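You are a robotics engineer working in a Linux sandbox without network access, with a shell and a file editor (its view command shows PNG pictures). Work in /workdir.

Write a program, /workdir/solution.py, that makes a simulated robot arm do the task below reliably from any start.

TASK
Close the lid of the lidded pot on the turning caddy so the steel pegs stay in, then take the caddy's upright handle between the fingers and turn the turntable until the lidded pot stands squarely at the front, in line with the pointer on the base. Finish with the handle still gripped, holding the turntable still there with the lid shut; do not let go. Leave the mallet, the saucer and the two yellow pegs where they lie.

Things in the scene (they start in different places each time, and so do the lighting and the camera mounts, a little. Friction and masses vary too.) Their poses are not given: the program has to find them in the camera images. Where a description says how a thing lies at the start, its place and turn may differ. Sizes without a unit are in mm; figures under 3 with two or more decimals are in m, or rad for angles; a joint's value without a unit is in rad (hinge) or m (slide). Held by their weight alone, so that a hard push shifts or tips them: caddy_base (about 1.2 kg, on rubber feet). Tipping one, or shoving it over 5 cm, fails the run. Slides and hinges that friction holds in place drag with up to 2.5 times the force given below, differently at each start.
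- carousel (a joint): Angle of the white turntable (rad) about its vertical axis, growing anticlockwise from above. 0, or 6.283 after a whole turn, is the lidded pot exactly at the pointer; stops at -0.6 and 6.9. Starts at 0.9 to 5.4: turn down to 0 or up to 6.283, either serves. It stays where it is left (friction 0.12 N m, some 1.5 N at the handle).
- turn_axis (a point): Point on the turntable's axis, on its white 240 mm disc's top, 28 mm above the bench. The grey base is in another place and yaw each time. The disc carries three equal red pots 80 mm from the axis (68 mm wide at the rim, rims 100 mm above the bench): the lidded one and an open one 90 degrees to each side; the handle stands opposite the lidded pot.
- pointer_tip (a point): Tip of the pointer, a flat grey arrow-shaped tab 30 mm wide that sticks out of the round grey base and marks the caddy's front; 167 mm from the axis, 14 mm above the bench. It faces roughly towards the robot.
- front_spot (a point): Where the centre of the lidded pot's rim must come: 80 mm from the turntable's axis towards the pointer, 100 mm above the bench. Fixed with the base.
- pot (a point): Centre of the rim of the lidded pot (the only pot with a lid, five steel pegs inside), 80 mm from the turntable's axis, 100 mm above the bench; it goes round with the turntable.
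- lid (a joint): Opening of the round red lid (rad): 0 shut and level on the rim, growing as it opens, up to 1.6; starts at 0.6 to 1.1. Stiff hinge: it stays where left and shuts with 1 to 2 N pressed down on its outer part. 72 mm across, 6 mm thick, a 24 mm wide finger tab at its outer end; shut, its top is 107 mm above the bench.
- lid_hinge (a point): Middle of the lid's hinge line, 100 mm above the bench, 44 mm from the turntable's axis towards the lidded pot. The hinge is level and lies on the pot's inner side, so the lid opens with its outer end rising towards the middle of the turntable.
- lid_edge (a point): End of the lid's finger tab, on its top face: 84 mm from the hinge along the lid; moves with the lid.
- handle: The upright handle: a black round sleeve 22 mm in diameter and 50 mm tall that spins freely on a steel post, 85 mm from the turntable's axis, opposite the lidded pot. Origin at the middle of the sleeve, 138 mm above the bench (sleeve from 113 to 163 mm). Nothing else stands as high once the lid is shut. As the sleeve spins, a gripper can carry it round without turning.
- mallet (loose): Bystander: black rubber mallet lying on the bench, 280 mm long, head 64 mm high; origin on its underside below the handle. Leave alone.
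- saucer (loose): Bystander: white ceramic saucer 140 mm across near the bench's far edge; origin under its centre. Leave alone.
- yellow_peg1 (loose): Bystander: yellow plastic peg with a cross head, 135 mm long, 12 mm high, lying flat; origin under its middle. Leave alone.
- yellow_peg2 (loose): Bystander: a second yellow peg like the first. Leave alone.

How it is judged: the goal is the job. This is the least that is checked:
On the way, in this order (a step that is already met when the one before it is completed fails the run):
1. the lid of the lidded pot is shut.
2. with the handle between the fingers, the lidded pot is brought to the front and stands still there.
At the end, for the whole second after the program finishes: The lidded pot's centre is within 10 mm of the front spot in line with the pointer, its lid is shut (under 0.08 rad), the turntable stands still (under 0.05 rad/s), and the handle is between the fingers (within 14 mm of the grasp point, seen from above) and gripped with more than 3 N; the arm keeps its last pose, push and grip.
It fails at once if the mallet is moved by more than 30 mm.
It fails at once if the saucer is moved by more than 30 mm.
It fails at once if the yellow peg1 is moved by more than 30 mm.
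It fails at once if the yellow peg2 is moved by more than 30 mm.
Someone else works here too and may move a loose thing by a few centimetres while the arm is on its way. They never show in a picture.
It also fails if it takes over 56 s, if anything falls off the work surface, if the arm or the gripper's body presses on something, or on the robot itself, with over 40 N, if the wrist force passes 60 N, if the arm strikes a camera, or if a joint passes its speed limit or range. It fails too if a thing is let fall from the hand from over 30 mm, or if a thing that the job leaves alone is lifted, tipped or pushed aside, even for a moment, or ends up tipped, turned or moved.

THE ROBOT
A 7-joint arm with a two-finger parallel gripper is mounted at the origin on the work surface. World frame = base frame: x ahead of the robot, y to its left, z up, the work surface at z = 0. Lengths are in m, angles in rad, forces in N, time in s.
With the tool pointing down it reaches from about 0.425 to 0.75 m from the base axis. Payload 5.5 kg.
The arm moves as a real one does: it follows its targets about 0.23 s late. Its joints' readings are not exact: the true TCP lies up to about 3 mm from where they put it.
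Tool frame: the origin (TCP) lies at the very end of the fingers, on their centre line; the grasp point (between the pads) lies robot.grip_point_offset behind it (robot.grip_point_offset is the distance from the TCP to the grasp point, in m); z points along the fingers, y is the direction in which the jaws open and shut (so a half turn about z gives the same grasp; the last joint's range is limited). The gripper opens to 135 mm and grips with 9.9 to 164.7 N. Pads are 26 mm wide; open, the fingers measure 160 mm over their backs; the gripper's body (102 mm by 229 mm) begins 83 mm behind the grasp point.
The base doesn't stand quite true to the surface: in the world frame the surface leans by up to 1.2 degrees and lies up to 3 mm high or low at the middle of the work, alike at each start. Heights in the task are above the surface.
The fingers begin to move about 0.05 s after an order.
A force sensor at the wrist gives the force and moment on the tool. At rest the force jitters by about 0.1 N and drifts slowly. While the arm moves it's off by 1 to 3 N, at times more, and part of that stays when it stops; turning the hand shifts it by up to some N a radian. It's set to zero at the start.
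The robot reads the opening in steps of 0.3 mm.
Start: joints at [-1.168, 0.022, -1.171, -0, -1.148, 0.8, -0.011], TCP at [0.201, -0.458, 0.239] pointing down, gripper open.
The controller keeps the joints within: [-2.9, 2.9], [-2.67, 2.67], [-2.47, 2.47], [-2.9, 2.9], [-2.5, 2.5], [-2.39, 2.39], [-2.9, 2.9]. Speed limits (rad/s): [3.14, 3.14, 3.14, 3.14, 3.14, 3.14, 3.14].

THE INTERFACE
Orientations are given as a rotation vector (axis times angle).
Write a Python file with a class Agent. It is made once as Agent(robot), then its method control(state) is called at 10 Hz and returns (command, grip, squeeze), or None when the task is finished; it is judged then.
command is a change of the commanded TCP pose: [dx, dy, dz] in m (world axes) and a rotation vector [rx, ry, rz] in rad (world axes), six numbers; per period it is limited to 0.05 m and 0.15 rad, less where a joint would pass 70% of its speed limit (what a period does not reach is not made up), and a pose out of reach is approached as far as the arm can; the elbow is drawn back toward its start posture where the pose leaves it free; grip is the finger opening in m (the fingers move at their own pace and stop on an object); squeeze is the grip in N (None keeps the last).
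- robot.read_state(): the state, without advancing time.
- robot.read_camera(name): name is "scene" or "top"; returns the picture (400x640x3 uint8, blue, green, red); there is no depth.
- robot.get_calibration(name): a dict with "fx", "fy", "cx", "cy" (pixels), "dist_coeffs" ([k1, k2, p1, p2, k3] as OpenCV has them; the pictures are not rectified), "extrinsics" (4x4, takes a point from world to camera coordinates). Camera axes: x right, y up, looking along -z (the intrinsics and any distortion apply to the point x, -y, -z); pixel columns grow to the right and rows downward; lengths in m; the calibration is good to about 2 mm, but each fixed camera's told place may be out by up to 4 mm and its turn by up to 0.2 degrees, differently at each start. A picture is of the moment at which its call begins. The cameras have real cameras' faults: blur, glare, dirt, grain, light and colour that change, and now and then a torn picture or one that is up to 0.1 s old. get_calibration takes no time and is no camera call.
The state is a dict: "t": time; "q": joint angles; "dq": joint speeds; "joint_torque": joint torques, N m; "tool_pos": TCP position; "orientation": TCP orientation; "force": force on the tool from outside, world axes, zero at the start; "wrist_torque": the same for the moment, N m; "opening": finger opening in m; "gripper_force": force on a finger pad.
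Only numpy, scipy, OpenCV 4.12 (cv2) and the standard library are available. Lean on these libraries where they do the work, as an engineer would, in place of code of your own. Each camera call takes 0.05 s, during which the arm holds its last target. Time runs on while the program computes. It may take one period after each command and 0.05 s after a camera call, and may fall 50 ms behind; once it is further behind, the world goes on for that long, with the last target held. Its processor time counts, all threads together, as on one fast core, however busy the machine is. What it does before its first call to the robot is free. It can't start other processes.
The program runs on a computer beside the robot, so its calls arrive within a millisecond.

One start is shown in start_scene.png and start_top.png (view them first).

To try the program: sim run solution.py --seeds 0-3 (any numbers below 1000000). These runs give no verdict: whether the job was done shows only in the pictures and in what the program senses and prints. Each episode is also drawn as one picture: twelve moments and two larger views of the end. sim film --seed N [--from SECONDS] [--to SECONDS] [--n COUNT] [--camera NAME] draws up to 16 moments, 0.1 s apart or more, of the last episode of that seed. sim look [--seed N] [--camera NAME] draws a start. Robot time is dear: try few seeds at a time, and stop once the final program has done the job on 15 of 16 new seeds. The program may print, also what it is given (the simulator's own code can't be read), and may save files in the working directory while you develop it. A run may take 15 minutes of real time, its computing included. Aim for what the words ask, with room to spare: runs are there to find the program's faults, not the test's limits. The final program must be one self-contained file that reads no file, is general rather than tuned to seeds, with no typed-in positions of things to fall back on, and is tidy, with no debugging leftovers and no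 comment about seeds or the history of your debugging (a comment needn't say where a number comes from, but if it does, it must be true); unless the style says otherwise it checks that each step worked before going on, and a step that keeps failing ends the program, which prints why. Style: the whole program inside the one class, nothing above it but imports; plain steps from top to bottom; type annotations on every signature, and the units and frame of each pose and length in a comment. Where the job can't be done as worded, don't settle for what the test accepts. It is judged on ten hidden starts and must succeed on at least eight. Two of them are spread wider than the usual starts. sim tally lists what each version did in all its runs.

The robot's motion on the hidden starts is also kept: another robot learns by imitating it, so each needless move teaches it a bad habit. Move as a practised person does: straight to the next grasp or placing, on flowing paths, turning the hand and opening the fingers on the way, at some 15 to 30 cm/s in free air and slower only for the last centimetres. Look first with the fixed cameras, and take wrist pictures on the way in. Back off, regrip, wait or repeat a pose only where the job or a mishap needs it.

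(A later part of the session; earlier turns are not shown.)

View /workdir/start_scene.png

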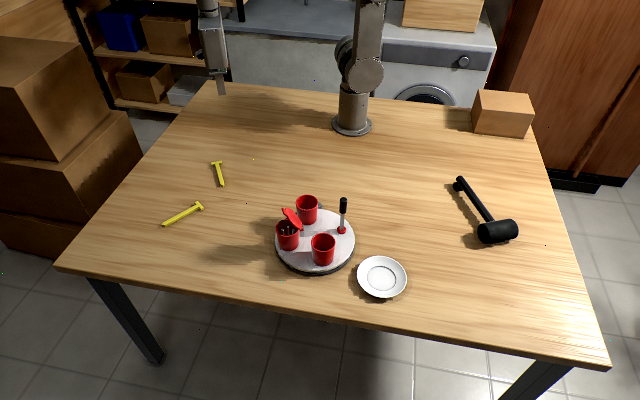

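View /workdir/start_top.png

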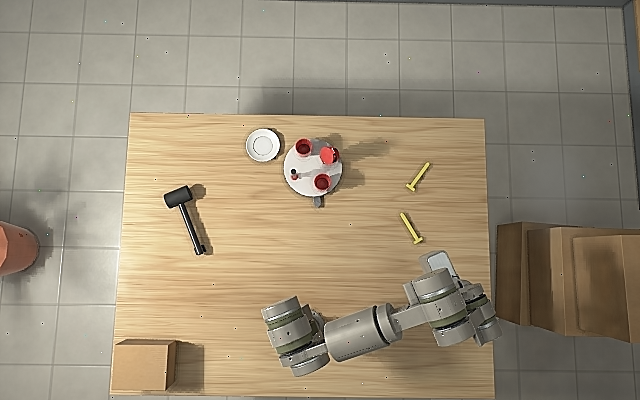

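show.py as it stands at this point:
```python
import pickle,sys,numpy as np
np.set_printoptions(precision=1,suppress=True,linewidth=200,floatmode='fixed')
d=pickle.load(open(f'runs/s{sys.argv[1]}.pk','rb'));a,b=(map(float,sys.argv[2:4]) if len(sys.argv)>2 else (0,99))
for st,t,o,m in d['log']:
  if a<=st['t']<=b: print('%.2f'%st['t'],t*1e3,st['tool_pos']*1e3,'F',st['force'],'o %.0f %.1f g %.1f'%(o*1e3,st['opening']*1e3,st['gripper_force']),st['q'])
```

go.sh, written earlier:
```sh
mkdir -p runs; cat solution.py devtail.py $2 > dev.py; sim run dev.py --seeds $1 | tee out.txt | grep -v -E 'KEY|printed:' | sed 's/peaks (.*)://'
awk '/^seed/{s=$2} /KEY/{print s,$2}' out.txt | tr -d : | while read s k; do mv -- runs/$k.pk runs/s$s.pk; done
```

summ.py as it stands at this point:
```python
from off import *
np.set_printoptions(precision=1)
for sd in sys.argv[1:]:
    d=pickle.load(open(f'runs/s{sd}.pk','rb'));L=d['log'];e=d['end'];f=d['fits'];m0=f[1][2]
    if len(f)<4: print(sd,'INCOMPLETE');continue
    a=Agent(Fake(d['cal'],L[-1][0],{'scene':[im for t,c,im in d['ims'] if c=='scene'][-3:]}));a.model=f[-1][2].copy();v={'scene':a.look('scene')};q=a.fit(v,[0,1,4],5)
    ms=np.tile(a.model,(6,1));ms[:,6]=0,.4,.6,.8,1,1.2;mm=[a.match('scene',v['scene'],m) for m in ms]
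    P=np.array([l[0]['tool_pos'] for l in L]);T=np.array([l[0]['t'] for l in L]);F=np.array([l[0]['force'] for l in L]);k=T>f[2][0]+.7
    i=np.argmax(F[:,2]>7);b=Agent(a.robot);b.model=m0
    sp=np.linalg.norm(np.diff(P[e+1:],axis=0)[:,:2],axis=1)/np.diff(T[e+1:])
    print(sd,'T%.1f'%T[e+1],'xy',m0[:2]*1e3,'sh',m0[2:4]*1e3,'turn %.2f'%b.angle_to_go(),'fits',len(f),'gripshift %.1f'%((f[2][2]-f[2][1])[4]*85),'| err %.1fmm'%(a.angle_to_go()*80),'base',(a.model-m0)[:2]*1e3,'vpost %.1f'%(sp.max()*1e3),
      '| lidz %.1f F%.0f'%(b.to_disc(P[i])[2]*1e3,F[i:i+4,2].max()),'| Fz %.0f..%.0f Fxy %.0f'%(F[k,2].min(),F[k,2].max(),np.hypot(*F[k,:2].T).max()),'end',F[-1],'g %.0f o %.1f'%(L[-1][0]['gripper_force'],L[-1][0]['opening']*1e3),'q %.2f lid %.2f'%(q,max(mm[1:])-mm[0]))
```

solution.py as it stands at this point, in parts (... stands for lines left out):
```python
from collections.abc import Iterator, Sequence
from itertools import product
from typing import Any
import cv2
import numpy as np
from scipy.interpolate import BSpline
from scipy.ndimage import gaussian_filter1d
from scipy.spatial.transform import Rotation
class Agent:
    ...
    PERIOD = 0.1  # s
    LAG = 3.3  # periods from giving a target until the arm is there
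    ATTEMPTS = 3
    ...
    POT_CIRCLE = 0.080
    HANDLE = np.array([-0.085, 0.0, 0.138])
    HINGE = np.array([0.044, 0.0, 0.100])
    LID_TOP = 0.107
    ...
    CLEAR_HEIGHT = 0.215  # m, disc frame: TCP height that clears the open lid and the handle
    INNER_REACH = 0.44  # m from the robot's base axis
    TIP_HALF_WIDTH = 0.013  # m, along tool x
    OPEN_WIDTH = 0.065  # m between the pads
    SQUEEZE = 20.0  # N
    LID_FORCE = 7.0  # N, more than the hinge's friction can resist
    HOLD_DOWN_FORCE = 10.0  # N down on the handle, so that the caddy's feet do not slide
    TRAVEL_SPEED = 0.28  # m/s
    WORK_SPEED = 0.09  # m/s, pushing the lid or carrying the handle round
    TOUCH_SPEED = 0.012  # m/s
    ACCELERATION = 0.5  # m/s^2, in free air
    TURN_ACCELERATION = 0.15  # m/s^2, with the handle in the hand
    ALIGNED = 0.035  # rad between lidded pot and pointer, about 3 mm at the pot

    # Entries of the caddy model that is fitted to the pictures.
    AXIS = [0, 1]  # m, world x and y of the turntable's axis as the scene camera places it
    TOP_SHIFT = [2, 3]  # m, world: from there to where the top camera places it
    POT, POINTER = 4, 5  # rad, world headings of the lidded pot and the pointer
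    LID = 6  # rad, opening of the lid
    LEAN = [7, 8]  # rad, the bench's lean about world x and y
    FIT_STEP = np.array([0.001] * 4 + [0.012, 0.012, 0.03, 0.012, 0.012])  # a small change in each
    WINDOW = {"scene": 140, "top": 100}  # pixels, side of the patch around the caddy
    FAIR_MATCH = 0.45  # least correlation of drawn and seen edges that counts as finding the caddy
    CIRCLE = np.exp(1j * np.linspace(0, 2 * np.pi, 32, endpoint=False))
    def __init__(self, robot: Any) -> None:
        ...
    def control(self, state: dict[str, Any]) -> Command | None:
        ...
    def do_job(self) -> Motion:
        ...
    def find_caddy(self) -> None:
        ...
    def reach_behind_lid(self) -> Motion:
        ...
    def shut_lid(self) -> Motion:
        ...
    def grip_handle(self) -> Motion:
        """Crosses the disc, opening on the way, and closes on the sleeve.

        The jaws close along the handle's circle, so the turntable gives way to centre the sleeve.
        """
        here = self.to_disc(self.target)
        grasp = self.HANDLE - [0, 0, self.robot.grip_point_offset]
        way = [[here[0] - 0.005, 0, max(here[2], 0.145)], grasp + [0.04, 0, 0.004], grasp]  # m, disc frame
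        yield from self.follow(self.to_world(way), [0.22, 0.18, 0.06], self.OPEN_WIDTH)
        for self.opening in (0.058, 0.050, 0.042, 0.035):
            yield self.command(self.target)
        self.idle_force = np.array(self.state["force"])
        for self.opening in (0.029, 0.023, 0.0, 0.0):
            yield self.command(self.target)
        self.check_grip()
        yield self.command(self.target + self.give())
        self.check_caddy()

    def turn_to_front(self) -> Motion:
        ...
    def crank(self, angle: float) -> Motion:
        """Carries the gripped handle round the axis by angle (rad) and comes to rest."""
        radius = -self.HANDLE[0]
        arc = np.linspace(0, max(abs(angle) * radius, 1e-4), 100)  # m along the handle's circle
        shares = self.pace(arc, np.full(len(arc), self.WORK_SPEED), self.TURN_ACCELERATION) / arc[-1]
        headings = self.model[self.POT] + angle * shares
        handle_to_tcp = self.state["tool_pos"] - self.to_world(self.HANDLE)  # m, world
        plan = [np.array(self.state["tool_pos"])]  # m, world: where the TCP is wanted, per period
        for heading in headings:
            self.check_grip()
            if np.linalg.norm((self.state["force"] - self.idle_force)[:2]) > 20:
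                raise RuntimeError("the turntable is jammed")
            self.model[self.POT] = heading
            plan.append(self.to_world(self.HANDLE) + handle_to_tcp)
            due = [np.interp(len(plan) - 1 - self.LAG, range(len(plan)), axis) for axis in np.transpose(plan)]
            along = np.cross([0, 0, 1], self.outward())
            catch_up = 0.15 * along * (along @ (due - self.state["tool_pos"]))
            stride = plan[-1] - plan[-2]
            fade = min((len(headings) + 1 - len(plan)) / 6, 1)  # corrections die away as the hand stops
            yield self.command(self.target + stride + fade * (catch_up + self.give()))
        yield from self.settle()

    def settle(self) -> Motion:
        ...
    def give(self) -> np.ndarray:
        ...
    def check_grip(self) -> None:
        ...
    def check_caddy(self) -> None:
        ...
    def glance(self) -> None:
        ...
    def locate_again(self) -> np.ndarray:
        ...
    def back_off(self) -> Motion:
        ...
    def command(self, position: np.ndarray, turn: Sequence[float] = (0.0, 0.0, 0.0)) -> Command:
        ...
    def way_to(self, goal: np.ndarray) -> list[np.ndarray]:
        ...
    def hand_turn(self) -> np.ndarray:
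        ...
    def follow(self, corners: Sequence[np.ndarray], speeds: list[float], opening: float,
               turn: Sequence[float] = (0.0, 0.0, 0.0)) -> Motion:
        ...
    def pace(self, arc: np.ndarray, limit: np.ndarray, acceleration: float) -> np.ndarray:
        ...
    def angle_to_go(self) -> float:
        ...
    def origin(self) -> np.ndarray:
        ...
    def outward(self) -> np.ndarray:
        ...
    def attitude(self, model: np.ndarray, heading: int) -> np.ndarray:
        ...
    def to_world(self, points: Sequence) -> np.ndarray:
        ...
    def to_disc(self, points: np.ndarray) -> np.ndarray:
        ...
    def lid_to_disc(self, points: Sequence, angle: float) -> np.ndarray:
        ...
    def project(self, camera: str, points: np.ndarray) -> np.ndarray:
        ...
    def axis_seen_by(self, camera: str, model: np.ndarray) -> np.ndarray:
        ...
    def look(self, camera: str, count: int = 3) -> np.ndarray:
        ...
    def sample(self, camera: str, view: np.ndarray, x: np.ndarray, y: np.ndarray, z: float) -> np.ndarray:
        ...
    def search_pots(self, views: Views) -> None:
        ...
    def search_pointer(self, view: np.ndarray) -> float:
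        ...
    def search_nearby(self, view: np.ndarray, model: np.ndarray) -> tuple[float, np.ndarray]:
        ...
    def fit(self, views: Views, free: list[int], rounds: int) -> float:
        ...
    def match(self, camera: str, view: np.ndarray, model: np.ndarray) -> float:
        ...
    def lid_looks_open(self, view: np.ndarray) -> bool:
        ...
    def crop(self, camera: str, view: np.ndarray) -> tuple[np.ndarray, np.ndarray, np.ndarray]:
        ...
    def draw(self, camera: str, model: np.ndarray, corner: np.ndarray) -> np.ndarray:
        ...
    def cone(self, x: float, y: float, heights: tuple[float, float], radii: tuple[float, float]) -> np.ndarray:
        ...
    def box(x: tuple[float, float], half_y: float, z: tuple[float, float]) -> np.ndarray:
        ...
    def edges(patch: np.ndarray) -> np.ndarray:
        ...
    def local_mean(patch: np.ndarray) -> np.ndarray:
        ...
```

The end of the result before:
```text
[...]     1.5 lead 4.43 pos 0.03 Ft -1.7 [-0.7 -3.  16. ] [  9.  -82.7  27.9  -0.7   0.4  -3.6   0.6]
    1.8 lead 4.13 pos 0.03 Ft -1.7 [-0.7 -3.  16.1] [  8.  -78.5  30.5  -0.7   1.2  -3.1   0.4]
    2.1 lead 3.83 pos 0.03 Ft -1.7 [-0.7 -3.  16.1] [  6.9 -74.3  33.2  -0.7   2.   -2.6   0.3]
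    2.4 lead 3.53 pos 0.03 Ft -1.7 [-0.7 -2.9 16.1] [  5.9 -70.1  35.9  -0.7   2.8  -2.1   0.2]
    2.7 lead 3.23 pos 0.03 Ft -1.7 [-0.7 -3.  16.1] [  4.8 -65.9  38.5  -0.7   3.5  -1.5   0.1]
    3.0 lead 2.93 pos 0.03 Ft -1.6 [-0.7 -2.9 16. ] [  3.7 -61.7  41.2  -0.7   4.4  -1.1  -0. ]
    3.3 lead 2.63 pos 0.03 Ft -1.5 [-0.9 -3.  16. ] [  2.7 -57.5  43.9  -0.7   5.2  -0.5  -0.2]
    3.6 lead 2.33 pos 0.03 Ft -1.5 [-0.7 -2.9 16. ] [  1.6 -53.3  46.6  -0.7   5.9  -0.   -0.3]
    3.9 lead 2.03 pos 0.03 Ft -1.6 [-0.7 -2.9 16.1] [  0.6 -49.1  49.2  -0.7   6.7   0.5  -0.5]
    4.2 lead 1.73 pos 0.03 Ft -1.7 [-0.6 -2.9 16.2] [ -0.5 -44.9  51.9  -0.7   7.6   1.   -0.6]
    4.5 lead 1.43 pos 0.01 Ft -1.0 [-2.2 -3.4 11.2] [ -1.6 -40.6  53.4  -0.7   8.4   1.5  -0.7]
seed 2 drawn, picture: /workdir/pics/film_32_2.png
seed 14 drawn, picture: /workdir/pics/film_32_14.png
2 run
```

```bash
cd /workdir; python3 - <<'E'
s=open('solution.py').read()
a=s.index("        yield from self.settle()");b=s.index('    def give(')
s=s[:a]+'''        yield from self.come_to_rest(plan[-1], np.sign(angle) * np.cross([0, 0, 1], self.outward()))

    def come_to_rest(self, goal: np.ndarray, ahead: np.ndarray) -> Motion:
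        """Lets the hand run out to goal (m, world) along the unit vector ahead (world), and stops it there."""
        for _ in range(30):
            before = np.array(self.state["tool_pos"])
            yield self.command(self.target)
            if np.linalg.norm(self.state["tool_pos"] - before) < 0.0006:
                if ahead @ (goal - self.state["tool_pos"]) < 0.002:
                    break
                self_push = self.target + 0.001 * ahead
                yield self.command(self_push)
        else:
            raise RuntimeError("the hand does not come to rest where it should")
        # Easing the target back unloads the joints, which could otherwise slip on later.
        yield self.command(self.target - 0.0015 * ahead)
        yield self.command(self.target)

'''+s[b:]
s=s.replace('''                self_push = self.target + 0.001 * ahead
                yield self.command(self_push)
''','''                yield self.command(self.target + 0.0015 * ahead)  # friction has stopped it short
''')
s=s.replace("        yield self.command(self.target + self.give())\n","        yield self.command(self.target - [0, 0, 0.001])  # builds up the hold-down force\n")
s=s.replace("ALIGNED = 0.035  # rad between lidded pot and pointer, about 3 mm at the pot","ALIGNED = 0.045  # rad between lidded pot and pointer, 3.6 mm at the pot")
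open('solution.py','w').write(s)
s=open('summ.py').read()
s=s.replace("    if len(f)<4","    f=[x for j,x in enumerate(f) if j<2 or x[3]['opening']>.01]\n    if len(f)<4").replace("'gripshift %.1f'%((f[2][2]-f[2][1])[4]*85)","'gripshift %.1f'%((f[2][2]-m0)[4]*85)").replace("(a.model-m0)[:2]","(a.model-f[2][2])[:2]").replace("'fits',len(f)","'fits',len(f),len(d['fits']),'dptr %.3f'%np.sin(a.model[5]-m0[5])")
open('summ.py','w').write(s)
E
bash go.sh 2,9,3,11,12,7 | grep -v drawn; python3 summ.py 2 9 3 11 12 7; python3 show.py 11 2.3 99 | cut -c1-88
```

```text
seed 2: ran (16.27 s, 0.62 s of it while the program computed)
   {'wrist_N': 23.36, 'joint_speed': 0.21}; upsets: ['caddy_base was moved 19 mm at 3.6 s']
seed 9: ran (15.26 s, 0.61 s of it while the program computed)
   {'wrist_N': 34.39, 'joint_speed': 0.41}; upsets: ['caddy_base was moved 22 mm at 3.5 s']
seed 3: ran (14.24 s, 0.59 s of it while the program computed)
   {'wrist_N': 21.06, 'joint_speed': 0.44}; upsets: ['caddy_base was moved 25 mm at 2.3 s']
seed 11: ran (14.22 s, 0.53 s of it while the program computed)
   {'wrist_N': 26.63, 'joint_speed': 0.45}
seed 12: ran (15.92 s, 0.52 s of it while the program computed)
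   {'wrist_N': 22.87, 'joint_speed': 0.2}
seed 7: ran (15.49 s, 0.49 s of it while the program computed)
   {'wrist_N': 33.9, 'joint_speed': 0.24}
6 run
2 T13.4 xy [636.4  -9.5] sh [ 8.1 -3.4] turn 2.69 fits 4 5 dptr 0.001 gripshift -0.1 | err -1.9mm base [-1.1 -0.6] vpost 9.9 | lidz 107.8 F23 | Fz -9..13 Fxy 13 end [-4.2 -0.8  9.7] g 20 o 21.6 q 0.88 lid 0.00
9 T12.4 xy [ 665.9 -155.6] sh [ 7.  -3.1] turn 2.16 fits 4 5 dptr 0.001 gripshift 1.0 | err 2.2mm base [-0.5 -0.2] vpost 1.5 | lidz 108.3 F22 | Fz 5..32 Fxy 15 end [-12.4  -0.7  26.9] g 20 o 21.6 q 0.89 lid 0.00
3 T11.3 xy [ 588.  -108.8] sh [-0.1 -4.2] turn -1.32 fits 4 5 dptr 0.001 gripshift -0.7 | err -1.3mm base [ 0.3 -0.2] vpost 0.1 | lidz 108.5 F16 | Fz 6..14 Fxy 6 end [-3.   2.3  7.9] g 20 o 21.6 q 0.90 lid 0.00
11 T11.3 xy [624.8 -91.3] sh [-2.3  1. ] turn -1.56 fits 4 4 dptr 0.000 gripshift 1.6 | err -2.0mm base [ 1.1 -0.1] vpost 0.1 | lidz 109.4 F19 | Fz 9..25 Fxy 10 end [-1.3  4.4 21.4] g 20 o 21.6 q 0.81 lid -0.08
12 T13.0 xy [585.1 192.6] sh [1.2 3.8] turn -2.46 fits 4 4 dptr 0.000 gripshift -3.4 | err -0.8mm base [ 0.2 -0.4] vpost 0.1 | lidz 108.1 F23 | Fz 3..23 Fxy 12 end [ 1.3  2.3 12.6] g 20 o 21.6 q 0.89 lid 0.00
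7 T12.6 xy [553.2 112.4] sh [ 7.1 -3.9] turn -2.25 fits 4 4 dptr 0.000 gripshift 1.0 | err -2.2mm base [ 2.1 -0.4] vpost 0.1 | lidz 107.9 F20 | Fz 8..26 Fxy 8 end [ 2.   2.4 15. ] g 20 o 21.6 q 0.93 lid -0.07
2.33 [ 523.4 -181.6  218.7] [ 453.3 -244.1  224.5] F [ 0.1 -0.7 -0.4] o 0 0.3 g 0.0 [-0.
2.43 [ 544.6 -163.5  217.4] [ 474.6 -226.1  223.4] F [-0.2 -0.4  0.7] o 0 0.3 g 0.0 [-0.
2.53 [ 564.2 -146.8  216.2] [ 495.9 -208.1  222.3] F [-1.5 -0.1  1.6] o 0 0.3 g 0.0 [-0.
2.63 [ 579.9 -133.3  215.3] [ 517.3 -190.2  221.2] F [-0.8  0.6  0.6] o 0 0.3 g 0.0 [-0.
2.73 [ 591.9 -123.1  214.6] [ 538.0 -172.6  220.1] F [ 0.2  0.1 -0.6] o 0 0.3 g 0.0 [-0.
2.83 [ 600.3 -115.9  213.0] [ 556.8 -156.4  219.0] F [ 0.6 -0.1  0.9] o 0 0.3 g 0.0 [-0.
2.93 [ 606.4 -110.7  207.4] [ 572.7 -142.6  218.0] F [0.1 0.1 1.3] o 0 0.3 g 0.0 [-0.3  
3.03 [ 610.9 -107.1  196.3] [ 585.5 -131.3  216.7] F [0.8 0.0 0.8] o 0 0.3 g 0.0 [-0.2  
3.13 [ 613.2 -105.4  180.5] [ 595.8 -121.6  213.3] F [-0.2  0.6  1.1] o 0 0.3 g 0.0 [-0.
3.23 [ 613.5 -105.3  168.0] [ 602.5 -114.6  206.7] F [-0.1 -0.1 -0.5] o 0 0.3 g 0.0 [-0.
3.33 [ 613.3 -105.5  160.6] [ 606.7 -110.0  199.4] F [-0.0  0.7  1.1] o 0 0.3 g 0.0 [-0.
3.43 [ 613.2 -105.6  158.1] [ 611.4 -107.9  187.0] F [1.3 0.3 0.2] o 0 0.3 g 0.0 [-0.2  
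3.53 [ 611.8 -107.6  157.8] [ 612.6 -106.7  174.7] F [ 0.0 -0.6  0.3] o 0 0.3 g 0.0 [-0.
3.68 [ 607.3 -113.6  156.8] [ 613.0 -106.3  163.8] F [-0.7  0.7  0.2] o 0 0.3 g 0.0 [-0.
3.78 [ 599.9 -123.4  154.8] [ 612.7 -106.2  160.0] F [-0.2  0.3  0.2] o 0 0.3 g 0.0 [-0.
3.88 [ 591.4 -134.7  151.6] [ 611.5 -107.0  155.8] F [ 0.9  1.9 -0.8] o 0 0.3 g 0.0 [-0.
3.98 [ 583.7 -144.9  146.8] [ 608.6 -113.1  153.5] F [0.8 1.2 0.3] o 0 0.3 g 0.0 [-0.2  
4.08 [ 578.4 -151.9  140.1] [ 601.5 -122.3  152.6] F [ 0.0 -0.4  0.2] o 0 0.3 g 0.0 [-0.
4.18 [ 574.6 -157.0  132.4] [ 593.7 -132.8  150.4] F [ 0.3  3.1 -1.1] o 0 0.3 g 0.9 [-0.
4.28 [ 572.0 -160.4  125.9] [ 587.2 -141.8  146.5] F [ 0.4  2.1 -0.8] o 0 0.3 g 0.9 [-0.
4.38 [ 570.3 -162.7  120.6] [ 581.4 -149.3  140.7] F [1.3 1.9 0.6] o 0 0.3 g 0.8 [-0.3  
4.48 [ 569.0 -164.3  116.5] [ 577.0 -154.8  134.2] F [1.0 1.9 1.1] o 0 0.3 g 0.8 [-0.3  
4.58 [ 568.2 -165.4  113.4] [ 573.8 -158.8  128.1] F [0.4 1.6 0.6] o 0 0.3 g 0.7 [-0.3  
4.68 [ 567.7 -166.1  111.6] [ 571.5 -161.5  122.8] F [0.7 1.5 0.8] o 0 0.3 g 0.7 [-0.3  
4.78 [ 567.7 -166.1  110.4] [ 569.9 -163.4  118.6] F [0.6 1.5 1.0] o 0 0.3 g 0.7 [-0.3  
4.88 [ 567.7 -166.1  109.2] [ 568.8 -164.6  115.3] F [0.8 1.2 1.2] o 0 0.3 g 0.7 [-0.3  
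4.98 [ 567.7 -166.1  108.0] [ 568.1 -165.3  113.1] F [0.7 0.6 1.2] o 0 0.3 g 0.7 [-0.3  
5.08 [ 567.7 -166.1  106.8] [ 567.7 -165.6  111.4] F [0.6 0.4 1.5] o 0 0.3 g 0.7 [-0.3  
5.18 [ 567.7 -166.1  105.6] [ 567.5 -165.8  110.1] F [1.0 0.3 1.5] o 0 0.3 g 0.7 [-0.3  
5.28 [ 567.7 -166.1  104.4] [ 567.3 -165.8  109.0] F [ 1.0 -0.6  1.6] o 0 0.3 g 0.7 [-0.
5.38 [ 567.7 -166.1  103.2] [ 567.0 -165.8  107.9] F [ 0.6 -0.7  1.9] o 0 0.3 g 0.8 [-0.
5.48 [ 567.7 -166.1  102.0] [ 566.8 -165.7  106.8] F [ 0.6 -0.8  1.5] o 0 0.3 g 0.8 [-0.
5.58 [ 567.7 -166.1  108.0] [ 566.8 -165.8  105.9] F [-3.0 -1.8 10.8] o 0 0.3 g 5.3 [-0.
5.68 [ 567.9 -165.7  110.4] [ 566.8 -165.8  105.7] F [-4.9 -2.5 18.7] o 0 0.3 g 9.4 [-0.
5.83 [ 569.3 -163.9  117.2] [ 566.8 -165.8  105.7] F [-4.9 -2.5 18.9] o 0 0.3 g 9.4 [-0.
5.93 [ 573.5 -158.4  125.9] [ 566.8 -165.8  105.8] F [-5.4 -2.1 14.5] o 65 0.3 g 7.4 [-0
6.03 [ 580.7 -148.9  132.4] [ 568.6 -166.3  108.0] F [-0.4 -0.1 -1.9] o 65 4.8 g 0.0 [-0
6.13 [ 591.4 -134.6  136.1] [ 570.5 -165.3  116.3] F [-0.6 -0.8 -0.3] o 65 22.2 g 0.0 [-
6.23 [ 603.6 -118.4  136.4] [ 575.3 -159.8  126.5] F [-0.7 -1.0  0.5] o 65 42.2 g 0.0 [-
6.33 [ 615.4 -102.6  134.9] [ 581.0 -149.3  132.2] F [-1.0 -1.3 -0.3] o 65 60.2 g 0.0 [-
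6.43 [626.7 -87.6 133.2] [ 591.0 -136.0  135.2] F [-1.0 -0.1 -0.5] o 65 64.4 g 0.0 [-0.3
6.53 [637.3 -73.5 131.6] [ 602.5 -121.0  135.9] F [-0.9  0.1 -0.3] o 65 65.0 g 0.0 [-0.2
6.63 [646.8 -60.8 130.3] [ 613.8 -105.6  135.1] F [-0.6  0.9 -0.0] o 65 65.0 g 0.0 [-0.2
6.73 [655.2 -49.6 129.1] [624.9 -90.6 133.8] F [ 0.7  1.3 -0.0] o 65 65.0 g 0.0 [-0.2  0
6.83 [662.2 -40.2 128.1] [635.3 -76.6 132.4] F [-0.4  1.0  0.1] o 65 65.0 g 0.0 [-0.1  0
6.93 [667.9 -32.6 127.3] [644.8 -63.8 131.1] F [ 0.8 -0.1  0.5] o 65 65.0 g 0.0 [-0.1  0
7.03 [672.1 -27.0 126.7] [653.2 -52.5 129.9] F [-0.0  0.6  0.2] o 65 65.0 g 0.0 [-0.1  0
7.13 [673.6 -25.1 126.5] [660.3 -42.8 128.9] F [-0.4  1.3 -0.0] o 65 65.0 g 0.0 [-0.1  0
7.23 [673.6 -25.1 126.5] [666.0 -35.8 128.1] F [-0.1  0.7 -0.1] o 58 65.0 g 0.0 [-0.1  0
7.33 [673.6 -25.1 126.5] [670.0 -30.6 127.5] F [-0.5  0.5 -0.4] o 50 61.2 g 0.0 [-0.1  0
7.43 [673.6 -25.1 126.5] [672.0 -27.7 127.2] F [-0.6  0.4 -0.1] o 42 54.4 g 0.0 [-0.1  0
7.53 [673.6 -25.1 126.5] [673.0 -26.4 127.1] F [-0.5  0.3 -0.0] o 35 46.7 g 0.0 [-0.1  0
7.63 [673.6 -25.1 126.5] [673.4 -26.0 127.1] F [-0.7  0.3  0.2] o 29 39.0 g 0.0 [-0.1  0
7.73 [673.6 -25.1 126.5] [673.5 -25.7 127.1] F [-0.4  0.2  0.0] o 23 32.2 g 0.0 [-0.1  0
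7.83 [673.6 -25.1 126.5] [673.6 -25.6 127.1] F [-0.5  0.1  0.1] o 0 26.1 g 1.1 [-0.1  0.
7.93 [673.6 -25.1 126.5] [674.1 -25.6 127.2] F [-0.0 -0.7 -1.7] o 0 21.6 g 20.0 [-0.1  0
8.03 [673.6 -25.1 125.5] [674.0 -25.7 127.2] F [-0.5 -0.4 -2.0] o 0 21.6 g 20.0 [-0.1  0
8.13 [674.4 -25.7 125.2] [674.0 -25.7 127.2] F [-0.3 -0.5 -2.1] o 0 21.6 g 20.0 [-0.1  0
8.48 [675.9 -27.0 124.9] [674.0 -25.7 127.2] F [-0.4 -0.3 -1.9] o 0 21.6 g 20.0 [-0.1  0
8.58 [678.9 -29.2 125.0] [674.1 -25.6 126.9] F [-0.5  1.2 13.0] o 0 21.6 g 20.0 [-0.1  0
8.68 [682.4 -33.2 125.1] [674.5 -25.7 126.8] F [-5.8 -1.8 18.3] o 0 21.6 g 20.0 [-0.1  0
8.78 [686.7 -38.9 125.3] [675.1 -26.1 126.7] F [-8.3 -3.5 20.1] o 0 21.6 g 20.0 [-0.1  0
8.88 [691.3 -46.4 125.5] [677.1 -27.5 126.7] F [-9.5 -5.4 20.2] o 0 21.6 g 20.0 [-0.1  0
8.98 [695.8 -54.8 125.6] [680.6 -30.6 126.7] F [-8.2 -2.4 17.8] o 0 21.6 g 20.0 [-0.1  0
9.08 [699.8 -63.1 125.6] [685.4 -35.5 126.8] F [-5.0  1.4 15.0] o 0 21.6 g 20.0 [-0.1  0
9.18 [703.3 -71.5 125.6] [690.7 -41.7 126.8] F [-1.0  3.8 12.5] o 0 21.6 g 20.0 [-0.1  0
9.28 [706.1 -80.0 125.4] [695.8 -49.0 126.8] F [ 1.2  5.5 10.2] o 0 21.6 g 20.0 [-0.1  0
9.38 [708.1 -88.7 125.2] [700.3 -57.0 126.7] F [2.1 5.7 8.7] o 0 21.6 g 20.0 [-0.1  0.6 
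9.48 [709.0 -97.6 125.0] [703.8 -65.3 126.6] F [2.0 5.2 8.9] o 0 21.6 g 20.0 [-0.1  0.6 
9.58 [ 708.8 -106.6  124.9] [706.5 -73.9 126.5] F [ 0.9  3.8 10.2] o 0 21.6 g 20.0 [-0.1
9.68 [ 707.6 -115.5  124.7] [708.2 -82.6 126.4] F [ 0.5  3.5 10.8] o 0 21.6 g 20.0 [-0.1
9.78 [ 705.2 -124.3  124.6] [709.0 -91.5 126.2] F [-1.2  3.4 12.1] o 0 21.6 g 20.0 [-0.1
9.88 [ 702.0 -132.0  124.5] [ 708.9 -100.5  126.1] F [-1.9  3.1 13.2] o 0 21.6 g 20.0 [-
9.98 [ 699.0 -138.0  124.4] [ 707.8 -109.4  126.0] F [-1.6  4.1 12.5] o 0 21.6 g 20.0 [-
10.08 [ 695.9 -142.5  124.3] [ 706.0 -117.9  125.9] F [-6.9  5.9  9.5] o 0 21.6 g 20.0 [
10.18 [ 693.5 -145.5  124.3] [ 704.3 -125.5  125.7] F [-7.8  5.7 21.0] o 0 21.6 g 20.0 [
10.28 [ 692.2 -147.1  124.3] [ 701.8 -131.7  125.5] F [-7.2  6.7 25.1] o 0 21.6 g 20.0 [
10.38 [ 691.6 -147.9  124.3] [ 698.9 -136.6  125.5] F [-2.8  4.5 21.9] o 0 21.6 g 20.0 [
10.48 [ 691.6 -147.9  124.3] [ 696.8 -140.1  125.4] F [-1.7  4.6 21.5] o 0 21.6 g 20.0 [
10.58 [ 691.6 -147.9  124.3] [ 695.4 -142.3  125.4] F [-1.5  4.5 21.4] o 0 21.6 g 20.0 [
10.68 [ 691.6 -147.9  124.3] [ 694.7 -143.4  125.4] F [-1.6  4.8 21.5] o 0 21.6 g 20.0 [
10.78 [ 692.4 -146.7  124.3] [ 694.3 -143.9  125.4] F [-1.5  4.5 21.0] o 0 21.6 g 20.0 [
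10.88 [ 692.4 -146.7  124.3] [ 694.2 -144.1  125.4] F [-1.4  4.5 21.3] o 0 21.6 g 20.0 [
10.98 [ 692.4 -146.7  124.3] [ 694.2 -144.1  125.4] F [-1.3  4.5 21.3] o 0 21.6 g 20.0 [
11.32 [ 692.4 -146.7  124.3] [ 694.2 -144.1  125.4] F [-1.2  4.4 21.2] o 0 21.6 g 20.0 [
11.43 [ 692.4 -146.7  124.3] [ 694.2 -144.1  125.4] F [-1.3  4.4 21.4] o 0 21.6 g 20.0 [
11.53 [ 692.4 -146.7  124.3] [ 694.2 -144.1  125.4] F [-1.3  4.4 21.4] o 0 21.6 g 20.0 [
11.62 [ 692.4 -146.7  124.3] [ 694.2 -144.1  125.4] F [-1.3  4.3 21.2] o 0 21.6 g 20.0 [
11.72 [ 692.4 -146.7  124.3] [ 694.2 -144.1  125.4] F [-1.2  4.5 21.5] o 0 21.6 g 20.0 [
11.82 [ 692.4 -146.7  124.3] [ 694.2 -144.1  125.4] F [-1.3  4.4 21.3] o 0 21.6 g 20.0 [
11.93 [ 692.4 -146.7  124.3] [ 694.2 -144.1  125.4] F [-1.2  4.5 21.3] o 0 21.6 g 20.0 [
12.03 [ 692.4 -146.7  124.3] [ 694.2 -144.1  125.4] F [-1.3  4.4 21.4] o 0 21.6 g 20.0 [
12.12 [ 692.4 -146.7  124.3] [ 694.2 -144.1  125.4] F [-1.2  4.3 21.4] o 0 21.6 g 20.0 [
12.22 [ 692.4 -146.7  124.3] [ 694.2 -144.1  125.4] F [-1.4  4.2 21.5] o 0 21.6 g 20.0 [
12.32 [ 692.4 -146.7  124.3] [ 694.2 -144.1  125.4] F [-1.3  4.6 21.4] o 0 21.6 g 20.0 [
12.43 [ 692.4 -146.7  124.3] [ 694.2 -144.1  125.4] F [-1.2  4.4 21.3] o 0 21.6 g 20.0 [
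12.53 [ 692.4 -146.7  124.3] [ 694.2 -144.1  125.4] F [-1.3  4.6 21.4] o 0 21.6 g 20.0 [
12.62 [ 692.4 -146.7  124.3] [ 694.2 -144.1  125.4] F [-1.3  4.4 21.4] o 0 21.6 g 20.0 [
```

```bash
cd /workdir; cat > jt.py <<'E'
import pickle,numpy as np,sys
from scipy.spatial.transform import Rotation as R
np.set_printoptions(precision=1,suppress=True,linewidth=220,floatmode='fixed')
d=pickle.load(open(f'runs/s{sys.argv[1]}.pk','rb'))
for i,(st,t,o,m) in enumerate(d['log']):
    if st['t']>float(sys.argv[2]): print('%.1f'%st['t'],'E' if i==d['end'] else ' ',t*1e3,st['tool_pos']*1e3,st['force'],st['q'][[1,2,4,5]]*1e3,st['joint_torque'][:6])
E
python3 jt.py 2 11.6; python3 jt.py 9 11
```

```text
11.6   [732.9 -56.3 123.4] [715.8 -83.2 125.8] [-1.3 -1.0  6.4] [ 638.5 -725.0 -804.9  961.6] [ 12.6 -31.9  56.0   0.7  10.2   4.5]
11.7   [736.3 -48.2 123.5] [721.7 -76.7 125.9] [-1.8 -0.1  7.9] [ 656.5 -702.8 -794.0  977.0] [ 12.2 -32.5  55.8   0.6  10.4   4.1]
11.8   [738.6 -40.5 123.6] [726.9 -69.7 126.0] [-2.3 -1.1  8.6] [ 672.0 -683.5 -784.2  990.8] [ 12.0 -33.2  55.4   0.6  10.6   3.9]
11.9   [739.9 -34.1 123.7] [731.3 -62.2 126.1] [-2.3 -0.4  9.3] [ 684.9 -667.5 -775.7 1002.4] [ 11.7 -33.9  55.1   0.4  10.6   3.8]
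12.0   [740.6 -29.1 123.7] [734.8 -54.5 126.2] [-2.7 -0.5  8.8] [ 694.9 -655.2 -768.8 1011.6] [ 11.4 -34.5  54.8   0.4  10.6   3.7]
12.1   [740.9 -25.5 123.8] [737.3 -47.1 126.3] [-2.5 -0.3  8.3] [ 701.8 -646.6 -763.5 1018.4] [ 11.1 -35.0  54.7   0.3  10.6   3.6]
12.2   [741.0 -23.8 123.8] [739.0 -40.7 126.4] [-2.1 -1.1  9.2] [ 706.0 -641.4 -759.9 1023.0] [ 10.9 -35.1  54.6   0.2  10.7   3.6]
12.3   [741.1 -22.5 123.8] [739.9 -35.5 126.4] [-2.9 -0.5  9.2] [ 708.3 -638.7 -757.6 1025.8] [ 10.7 -35.1  54.6   0.1  10.8   3.5]
12.4   [741.1 -22.5 123.8] [740.4 -31.8 126.5] [-3.5 -0.7  9.3] [ 709.3 -637.6 -756.0 1027.6] [ 10.9 -35.0  54.7   0.1  11.0   3.4]
12.5   [741.1 -22.5 123.8] [740.6 -29.3 126.5] [-3.6 -1.0  8.9] [ 709.6 -637.3 -754.8 1028.8] [ 10.9 -35.0  54.7   0.1  11.0   3.3]
12.6   [741.1 -22.5 123.8] [740.7 -28.0 126.5] [-3.9 -1.2  8.2] [ 709.7 -637.3 -754.0 1029.6] [ 11.1 -35.7  53.8   0.0  11.3   3.3]
12.7   [741.1 -22.5 123.8] [740.7 -27.3 126.6] [-4.0 -1.1  6.4] [ 709.7 -637.3 -753.4 1030.3] [ 11.5 -36.9  52.4   0.0  11.6   3.2]
12.8   [740.9 -24.0 123.8] [740.7 -27.1 126.6] [-4.2 -0.9  4.5] [ 709.8 -637.4 -752.9 1030.9] [ 11.7 -38.2  51.1   0.0  11.9   3.2]
12.9   [740.9 -24.0 123.8] [740.8 -26.6 126.5] [-4.9 -1.0  9.3] [ 710.2 -637.3 -751.2 1032.6] [ 10.9 -35.3  52.3  -0.7  11.2   2.8]
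13.0 E [740.9 -24.0 123.8] [740.8 -26.5 126.5] [-4.7 -0.7  7.6] [ 710.2 -637.3 -750.7 1033.3] [  9.1 -37.1  50.2  -0.7  11.8   2.9]
13.4   [740.9 -24.0 123.8] [740.8 -26.5 126.6] [-5.3 -0.7  5.1] [ 710.2 -637.4 -750.0 1034.0] [  7.2 -39.9  47.5  -0.7  12.3   2.8]
13.5   [740.9 -24.0 123.8] [740.8 -26.5 126.6] [-5.4 -0.6  4.3] [ 710.2 -637.4 -749.9 1034.2] [  7.1 -40.6  46.7  -0.7  12.4   2.8]
13.6   [740.9 -24.0 123.8] [740.8 -26.5 126.6] [-5.6 -0.5  3.4] [ 710.2 -637.4 -749.6 1034.4] [  7.1 -41.5  45.8  -0.7  12.6   2.7]
13.7   [740.9 -24.0 123.8] [740.8 -26.5 126.6] [-5.4 -0.7  2.1] [ 710.2 -637.4 -749.3 1034.8] [  7.1 -42.4  44.8  -0.7  12.8   2.7]
13.8   [740.9 -24.0 123.8] [740.8 -26.5 126.7] [-5.5 -0.5  0.7] [ 710.3 -637.4 -749.1 1035.1] [  7.1 -43.3  43.8  -0.7  13.0   2.6]
13.9   [740.9 -24.0 123.8] [740.8 -26.5 126.7] [-5.6 -0.6 -0.4] [ 710.3 -637.4 -748.8 1035.4] [  7.1 -44.2  42.9  -0.7  13.2   2.6]
14.0   [740.9 -24.0 123.8] [740.8 -26.5 126.7] [-5.8 -0.6 -1.4] [ 710.3 -637.4 -748.5 1035.8] [  7.1 -45.0  42.0  -0.7  13.5   2.5]
14.1   [740.9 -24.0 123.8] [740.8 -26.5 126.7] [-5.8 -0.6 -2.6] [ 710.3 -637.4 -748.2 1036.1] [  7.1 -45.8  41.2  -0.7  13.6   2.5]
14.2   [740.9 -24.0 123.8] [740.8 -26.5 126.7] [-5.9 -0.6 -3.7] [ 710.3 -637.4 -748.0 1036.4] [  7.1 -46.6  40.4  -0.7  13.8   2.5]
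14.3   [740.9 -24.0 123.8] [740.9 -26.5 126.8] [-5.2  0.5 -5.3] [ 710.3 -637.5 -747.6 1036.5] [  7.1 -47.3  39.6  -0.7  13.6   2.6]
14.4   [740.9 -24.0 123.8] [741.5 -26.5 126.9] [-3.4  0.7 -8.7] [ 710.4 -637.4 -746.3 1036.4] [ 12.0 -44.1  39.7  -2.2  13.6   4.2]
14.5   [740.9 -24.0 123.8] [741.8 -26.1 126.6] [-4.1 -1.3  3.9] [ 711.3 -637.4 -743.2 1039.1] [ 12.4 -38.8  39.7  -4.0  11.6   3.2]
14.6   [740.9 -24.0 123.8] [741.9 -25.1 126.5] [-4.5 -0.8 10.0] [ 711.7 -637.3 -741.6 1040.8] [ 11.1 -34.8  39.3  -5.0  11.1   3.0]
14.7   [740.9 -24.0 123.8] [741.9 -24.7 126.5] [-4.2 -0.8  9.7] [ 711.7 -637.3 -741.4 1041.1] [ 11.6 -35.0  38.7  -5.0  11.4   3.0]
11.0   [ 733.9 -169.6  121.7] [ 729.6 -195.4  123.9] [-2.3 -1.9  7.5] [ 762.2 -576.6 -719.7 1072.5] [ 11.8 -37.8  54.3   0.7  10.0   4.1]
11.1   [ 733.8 -166.0  121.7] [ 731.6 -188.0  124.0] [-3.7 -1.7  9.0] [ 762.3 -576.6 -718.9 1073.4] [ 11.4 -48.6  47.0   0.6  10.6   3.7]
11.2   [ 733.7 -164.2  121.7] [ 732.9 -181.6  124.0] [-7.7 -1.6 11.3] [ 762.3 -576.6 -719.0 1074.1] [ 11.6 -68.3  34.0   0.6  10.1   2.0]
11.3   [ 733.6 -163.0  121.8] [ 733.7 -176.5  124.0] [-13.2  -1.4  14.7] [ 762.2 -576.6 -719.1 1074.9] [ 12.4 -89.2  21.1   0.5   8.7   0.0]
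11.4   [ 733.6 -163.0  121.8] [ 734.1 -173.0  123.8] [-14.4  -2.5  25.0] [ 761.4 -578.1 -719.0 1075.0] [ 13.4 -92.7  18.5   0.5   7.6  -1.2]
11.5   [ 733.6 -163.0  121.8] [ 734.0 -170.6  123.9] [-12.3  -3.0  24.7] [ 759.5 -580.7 -719.0 1074.9] [ 13.4 -92.6  18.3   0.5   7.1  -2.1]
11.6   [ 733.6 -163.0  121.8] [ 733.9 -169.2  123.9] [-11.0  -3.0  23.9] [ 758.2 -582.5 -718.9 1074.9] [ 13.4 -92.6  18.0   0.4   7.3  -2.4]
11.7   [ 733.6 -163.0  121.8] [ 733.8 -168.6  123.9] [-8.5 -3.0 23.4] [ 757.4 -583.5 -718.9 1074.8] [ 13.3 -92.7  17.5   0.4   8.1  -2.4]
11.8   [ 733.6 -164.5  121.8] [ 733.7 -168.2  123.9] [-7.0 -3.0 23.3] [ 757.0 -584.1 -718.8 1074.8] [ 13.2 -92.7  17.1   0.4   9.0  -2.2]
11.9   [ 733.6 -164.5  121.8] [ 733.7 -168.1  123.9] [-5.6 -3.0 23.2] [ 756.7 -584.5 -718.8 1074.7] [ 12.5 -92.4  16.7   0.4  10.0  -1.8]
12.0 E [ 733.6 -164.5  121.8] [ 733.7 -168.1  124.0] [-7.0 -2.4 22.7] [ 756.7 -584.6 -718.6 1074.8] [  8.9 -90.8  17.3   0.4  10.4  -1.2]
12.4   [ 733.6 -164.5  121.8] [ 733.8 -168.1  124.0] [-10.8  -1.5  21.2] [ 756.7 -584.6 -718.3 1074.9] [  7.1 -90.0  17.0   0.5  12.4  -0.3]
12.5   [ 733.6 -164.5  121.8] [ 733.8 -168.1  124.0] [-10.6  -1.5  21.0] [ 756.7 -584.6 -718.3 1074.9] [  7.1 -90.6  16.4   0.4  12.9  -0.2]
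12.6   [ 733.6 -164.5  121.8] [ 733.9 -168.1  123.9] [-11.7  -0.7  26.5] [ 756.6 -585.0 -717.8 1074.9] [  7.1 -91.5  17.5   0.4  12.3   0.0]
12.7   [ 733.6 -164.5  121.8] [ 734.0 -168.1  123.8] [-12.5  -0.4  28.4] [ 756.6 -585.1 -717.5 1074.9] [  7.1 -92.3  16.7   0.4  12.7   0.2]
12.8   [ 733.6 -164.5  121.8] [ 734.1 -168.2  123.8] [-13.4  -0.0  29.9] [ 756.6 -585.3 -717.2 1075.0] [  7.1 -93.2  16.3   0.5  13.0   0.5]
12.9   [ 733.6 -164.5  121.8] [ 734.1 -168.2  123.8] [-14.1   0.3  31.5] [ 756.6 -585.4 -717.0 1075.0] [  7.1 -94.0  15.8   0.4  13.2   0.7]
13.0   [ 733.6 -164.5  121.8] [ 734.0 -168.2  123.8] [-12.2  -0.7  27.0] [ 756.2 -585.9 -716.5 1075.7] [  7.0 -90.8  17.5   0.5  12.8   0.3]
13.1   [ 733.6 -164.5  121.8] [ 734.0 -168.2  123.8] [-12.3  -0.8  27.0] [ 756.0 -586.3 -716.0 1075.8] [  7.0 -90.7  17.4   0.5  12.8   0.3]
13.2   [ 733.6 -164.5  121.8] [ 734.0 -168.2  123.9] [-12.5  -0.7  27.1] [ 755.9 -586.6 -715.7 1076.0] [  7.1 -90.7  17.4   0.4  12.9   0.3]
13.3   [ 733.6 -164.5  121.8] [ 734.0 -168.2  123.9] [-12.4  -0.7  27.1] [ 755.7 -586.8 -715.3 1076.2] [  7.1 -90.7  17.4   0.4  12.8   0.3]
13.4   [ 733.6 -164.5  121.8] [ 734.0 -168.2  123.8] [-12.4  -0.6  27.0] [ 755.6 -587.0 -715.0 1076.4] [  7.1 -90.7  17.4   0.4  12.8   0.3]
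13.5   [ 733.6 -164.5  121.8] [ 734.0 -168.2  123.8] [-12.5  -0.7  27.1] [ 755.5 -587.2 -714.7 1076.6] [  7.1 -90.7  17.4   0.4  12.8   0.3]
13.6   [ 733.6 -164.5  121.8] [ 734.0 -168.2  123.9] [-12.3  -0.7  26.9] [ 755.4 -587.4 -714.5 1076.8] [  7.1 -90.7  17.4   0.4  12.8   0.3]
13.7   [ 733.6 -164.5  121.8] [ 734.0 -168.2  123.8] [-12.4  -0.7  26.9] [ 755.4 -587.6 -714.2 1077.0] [  7.1 -90.7  17.4   0.5  12.8   0.3]
```

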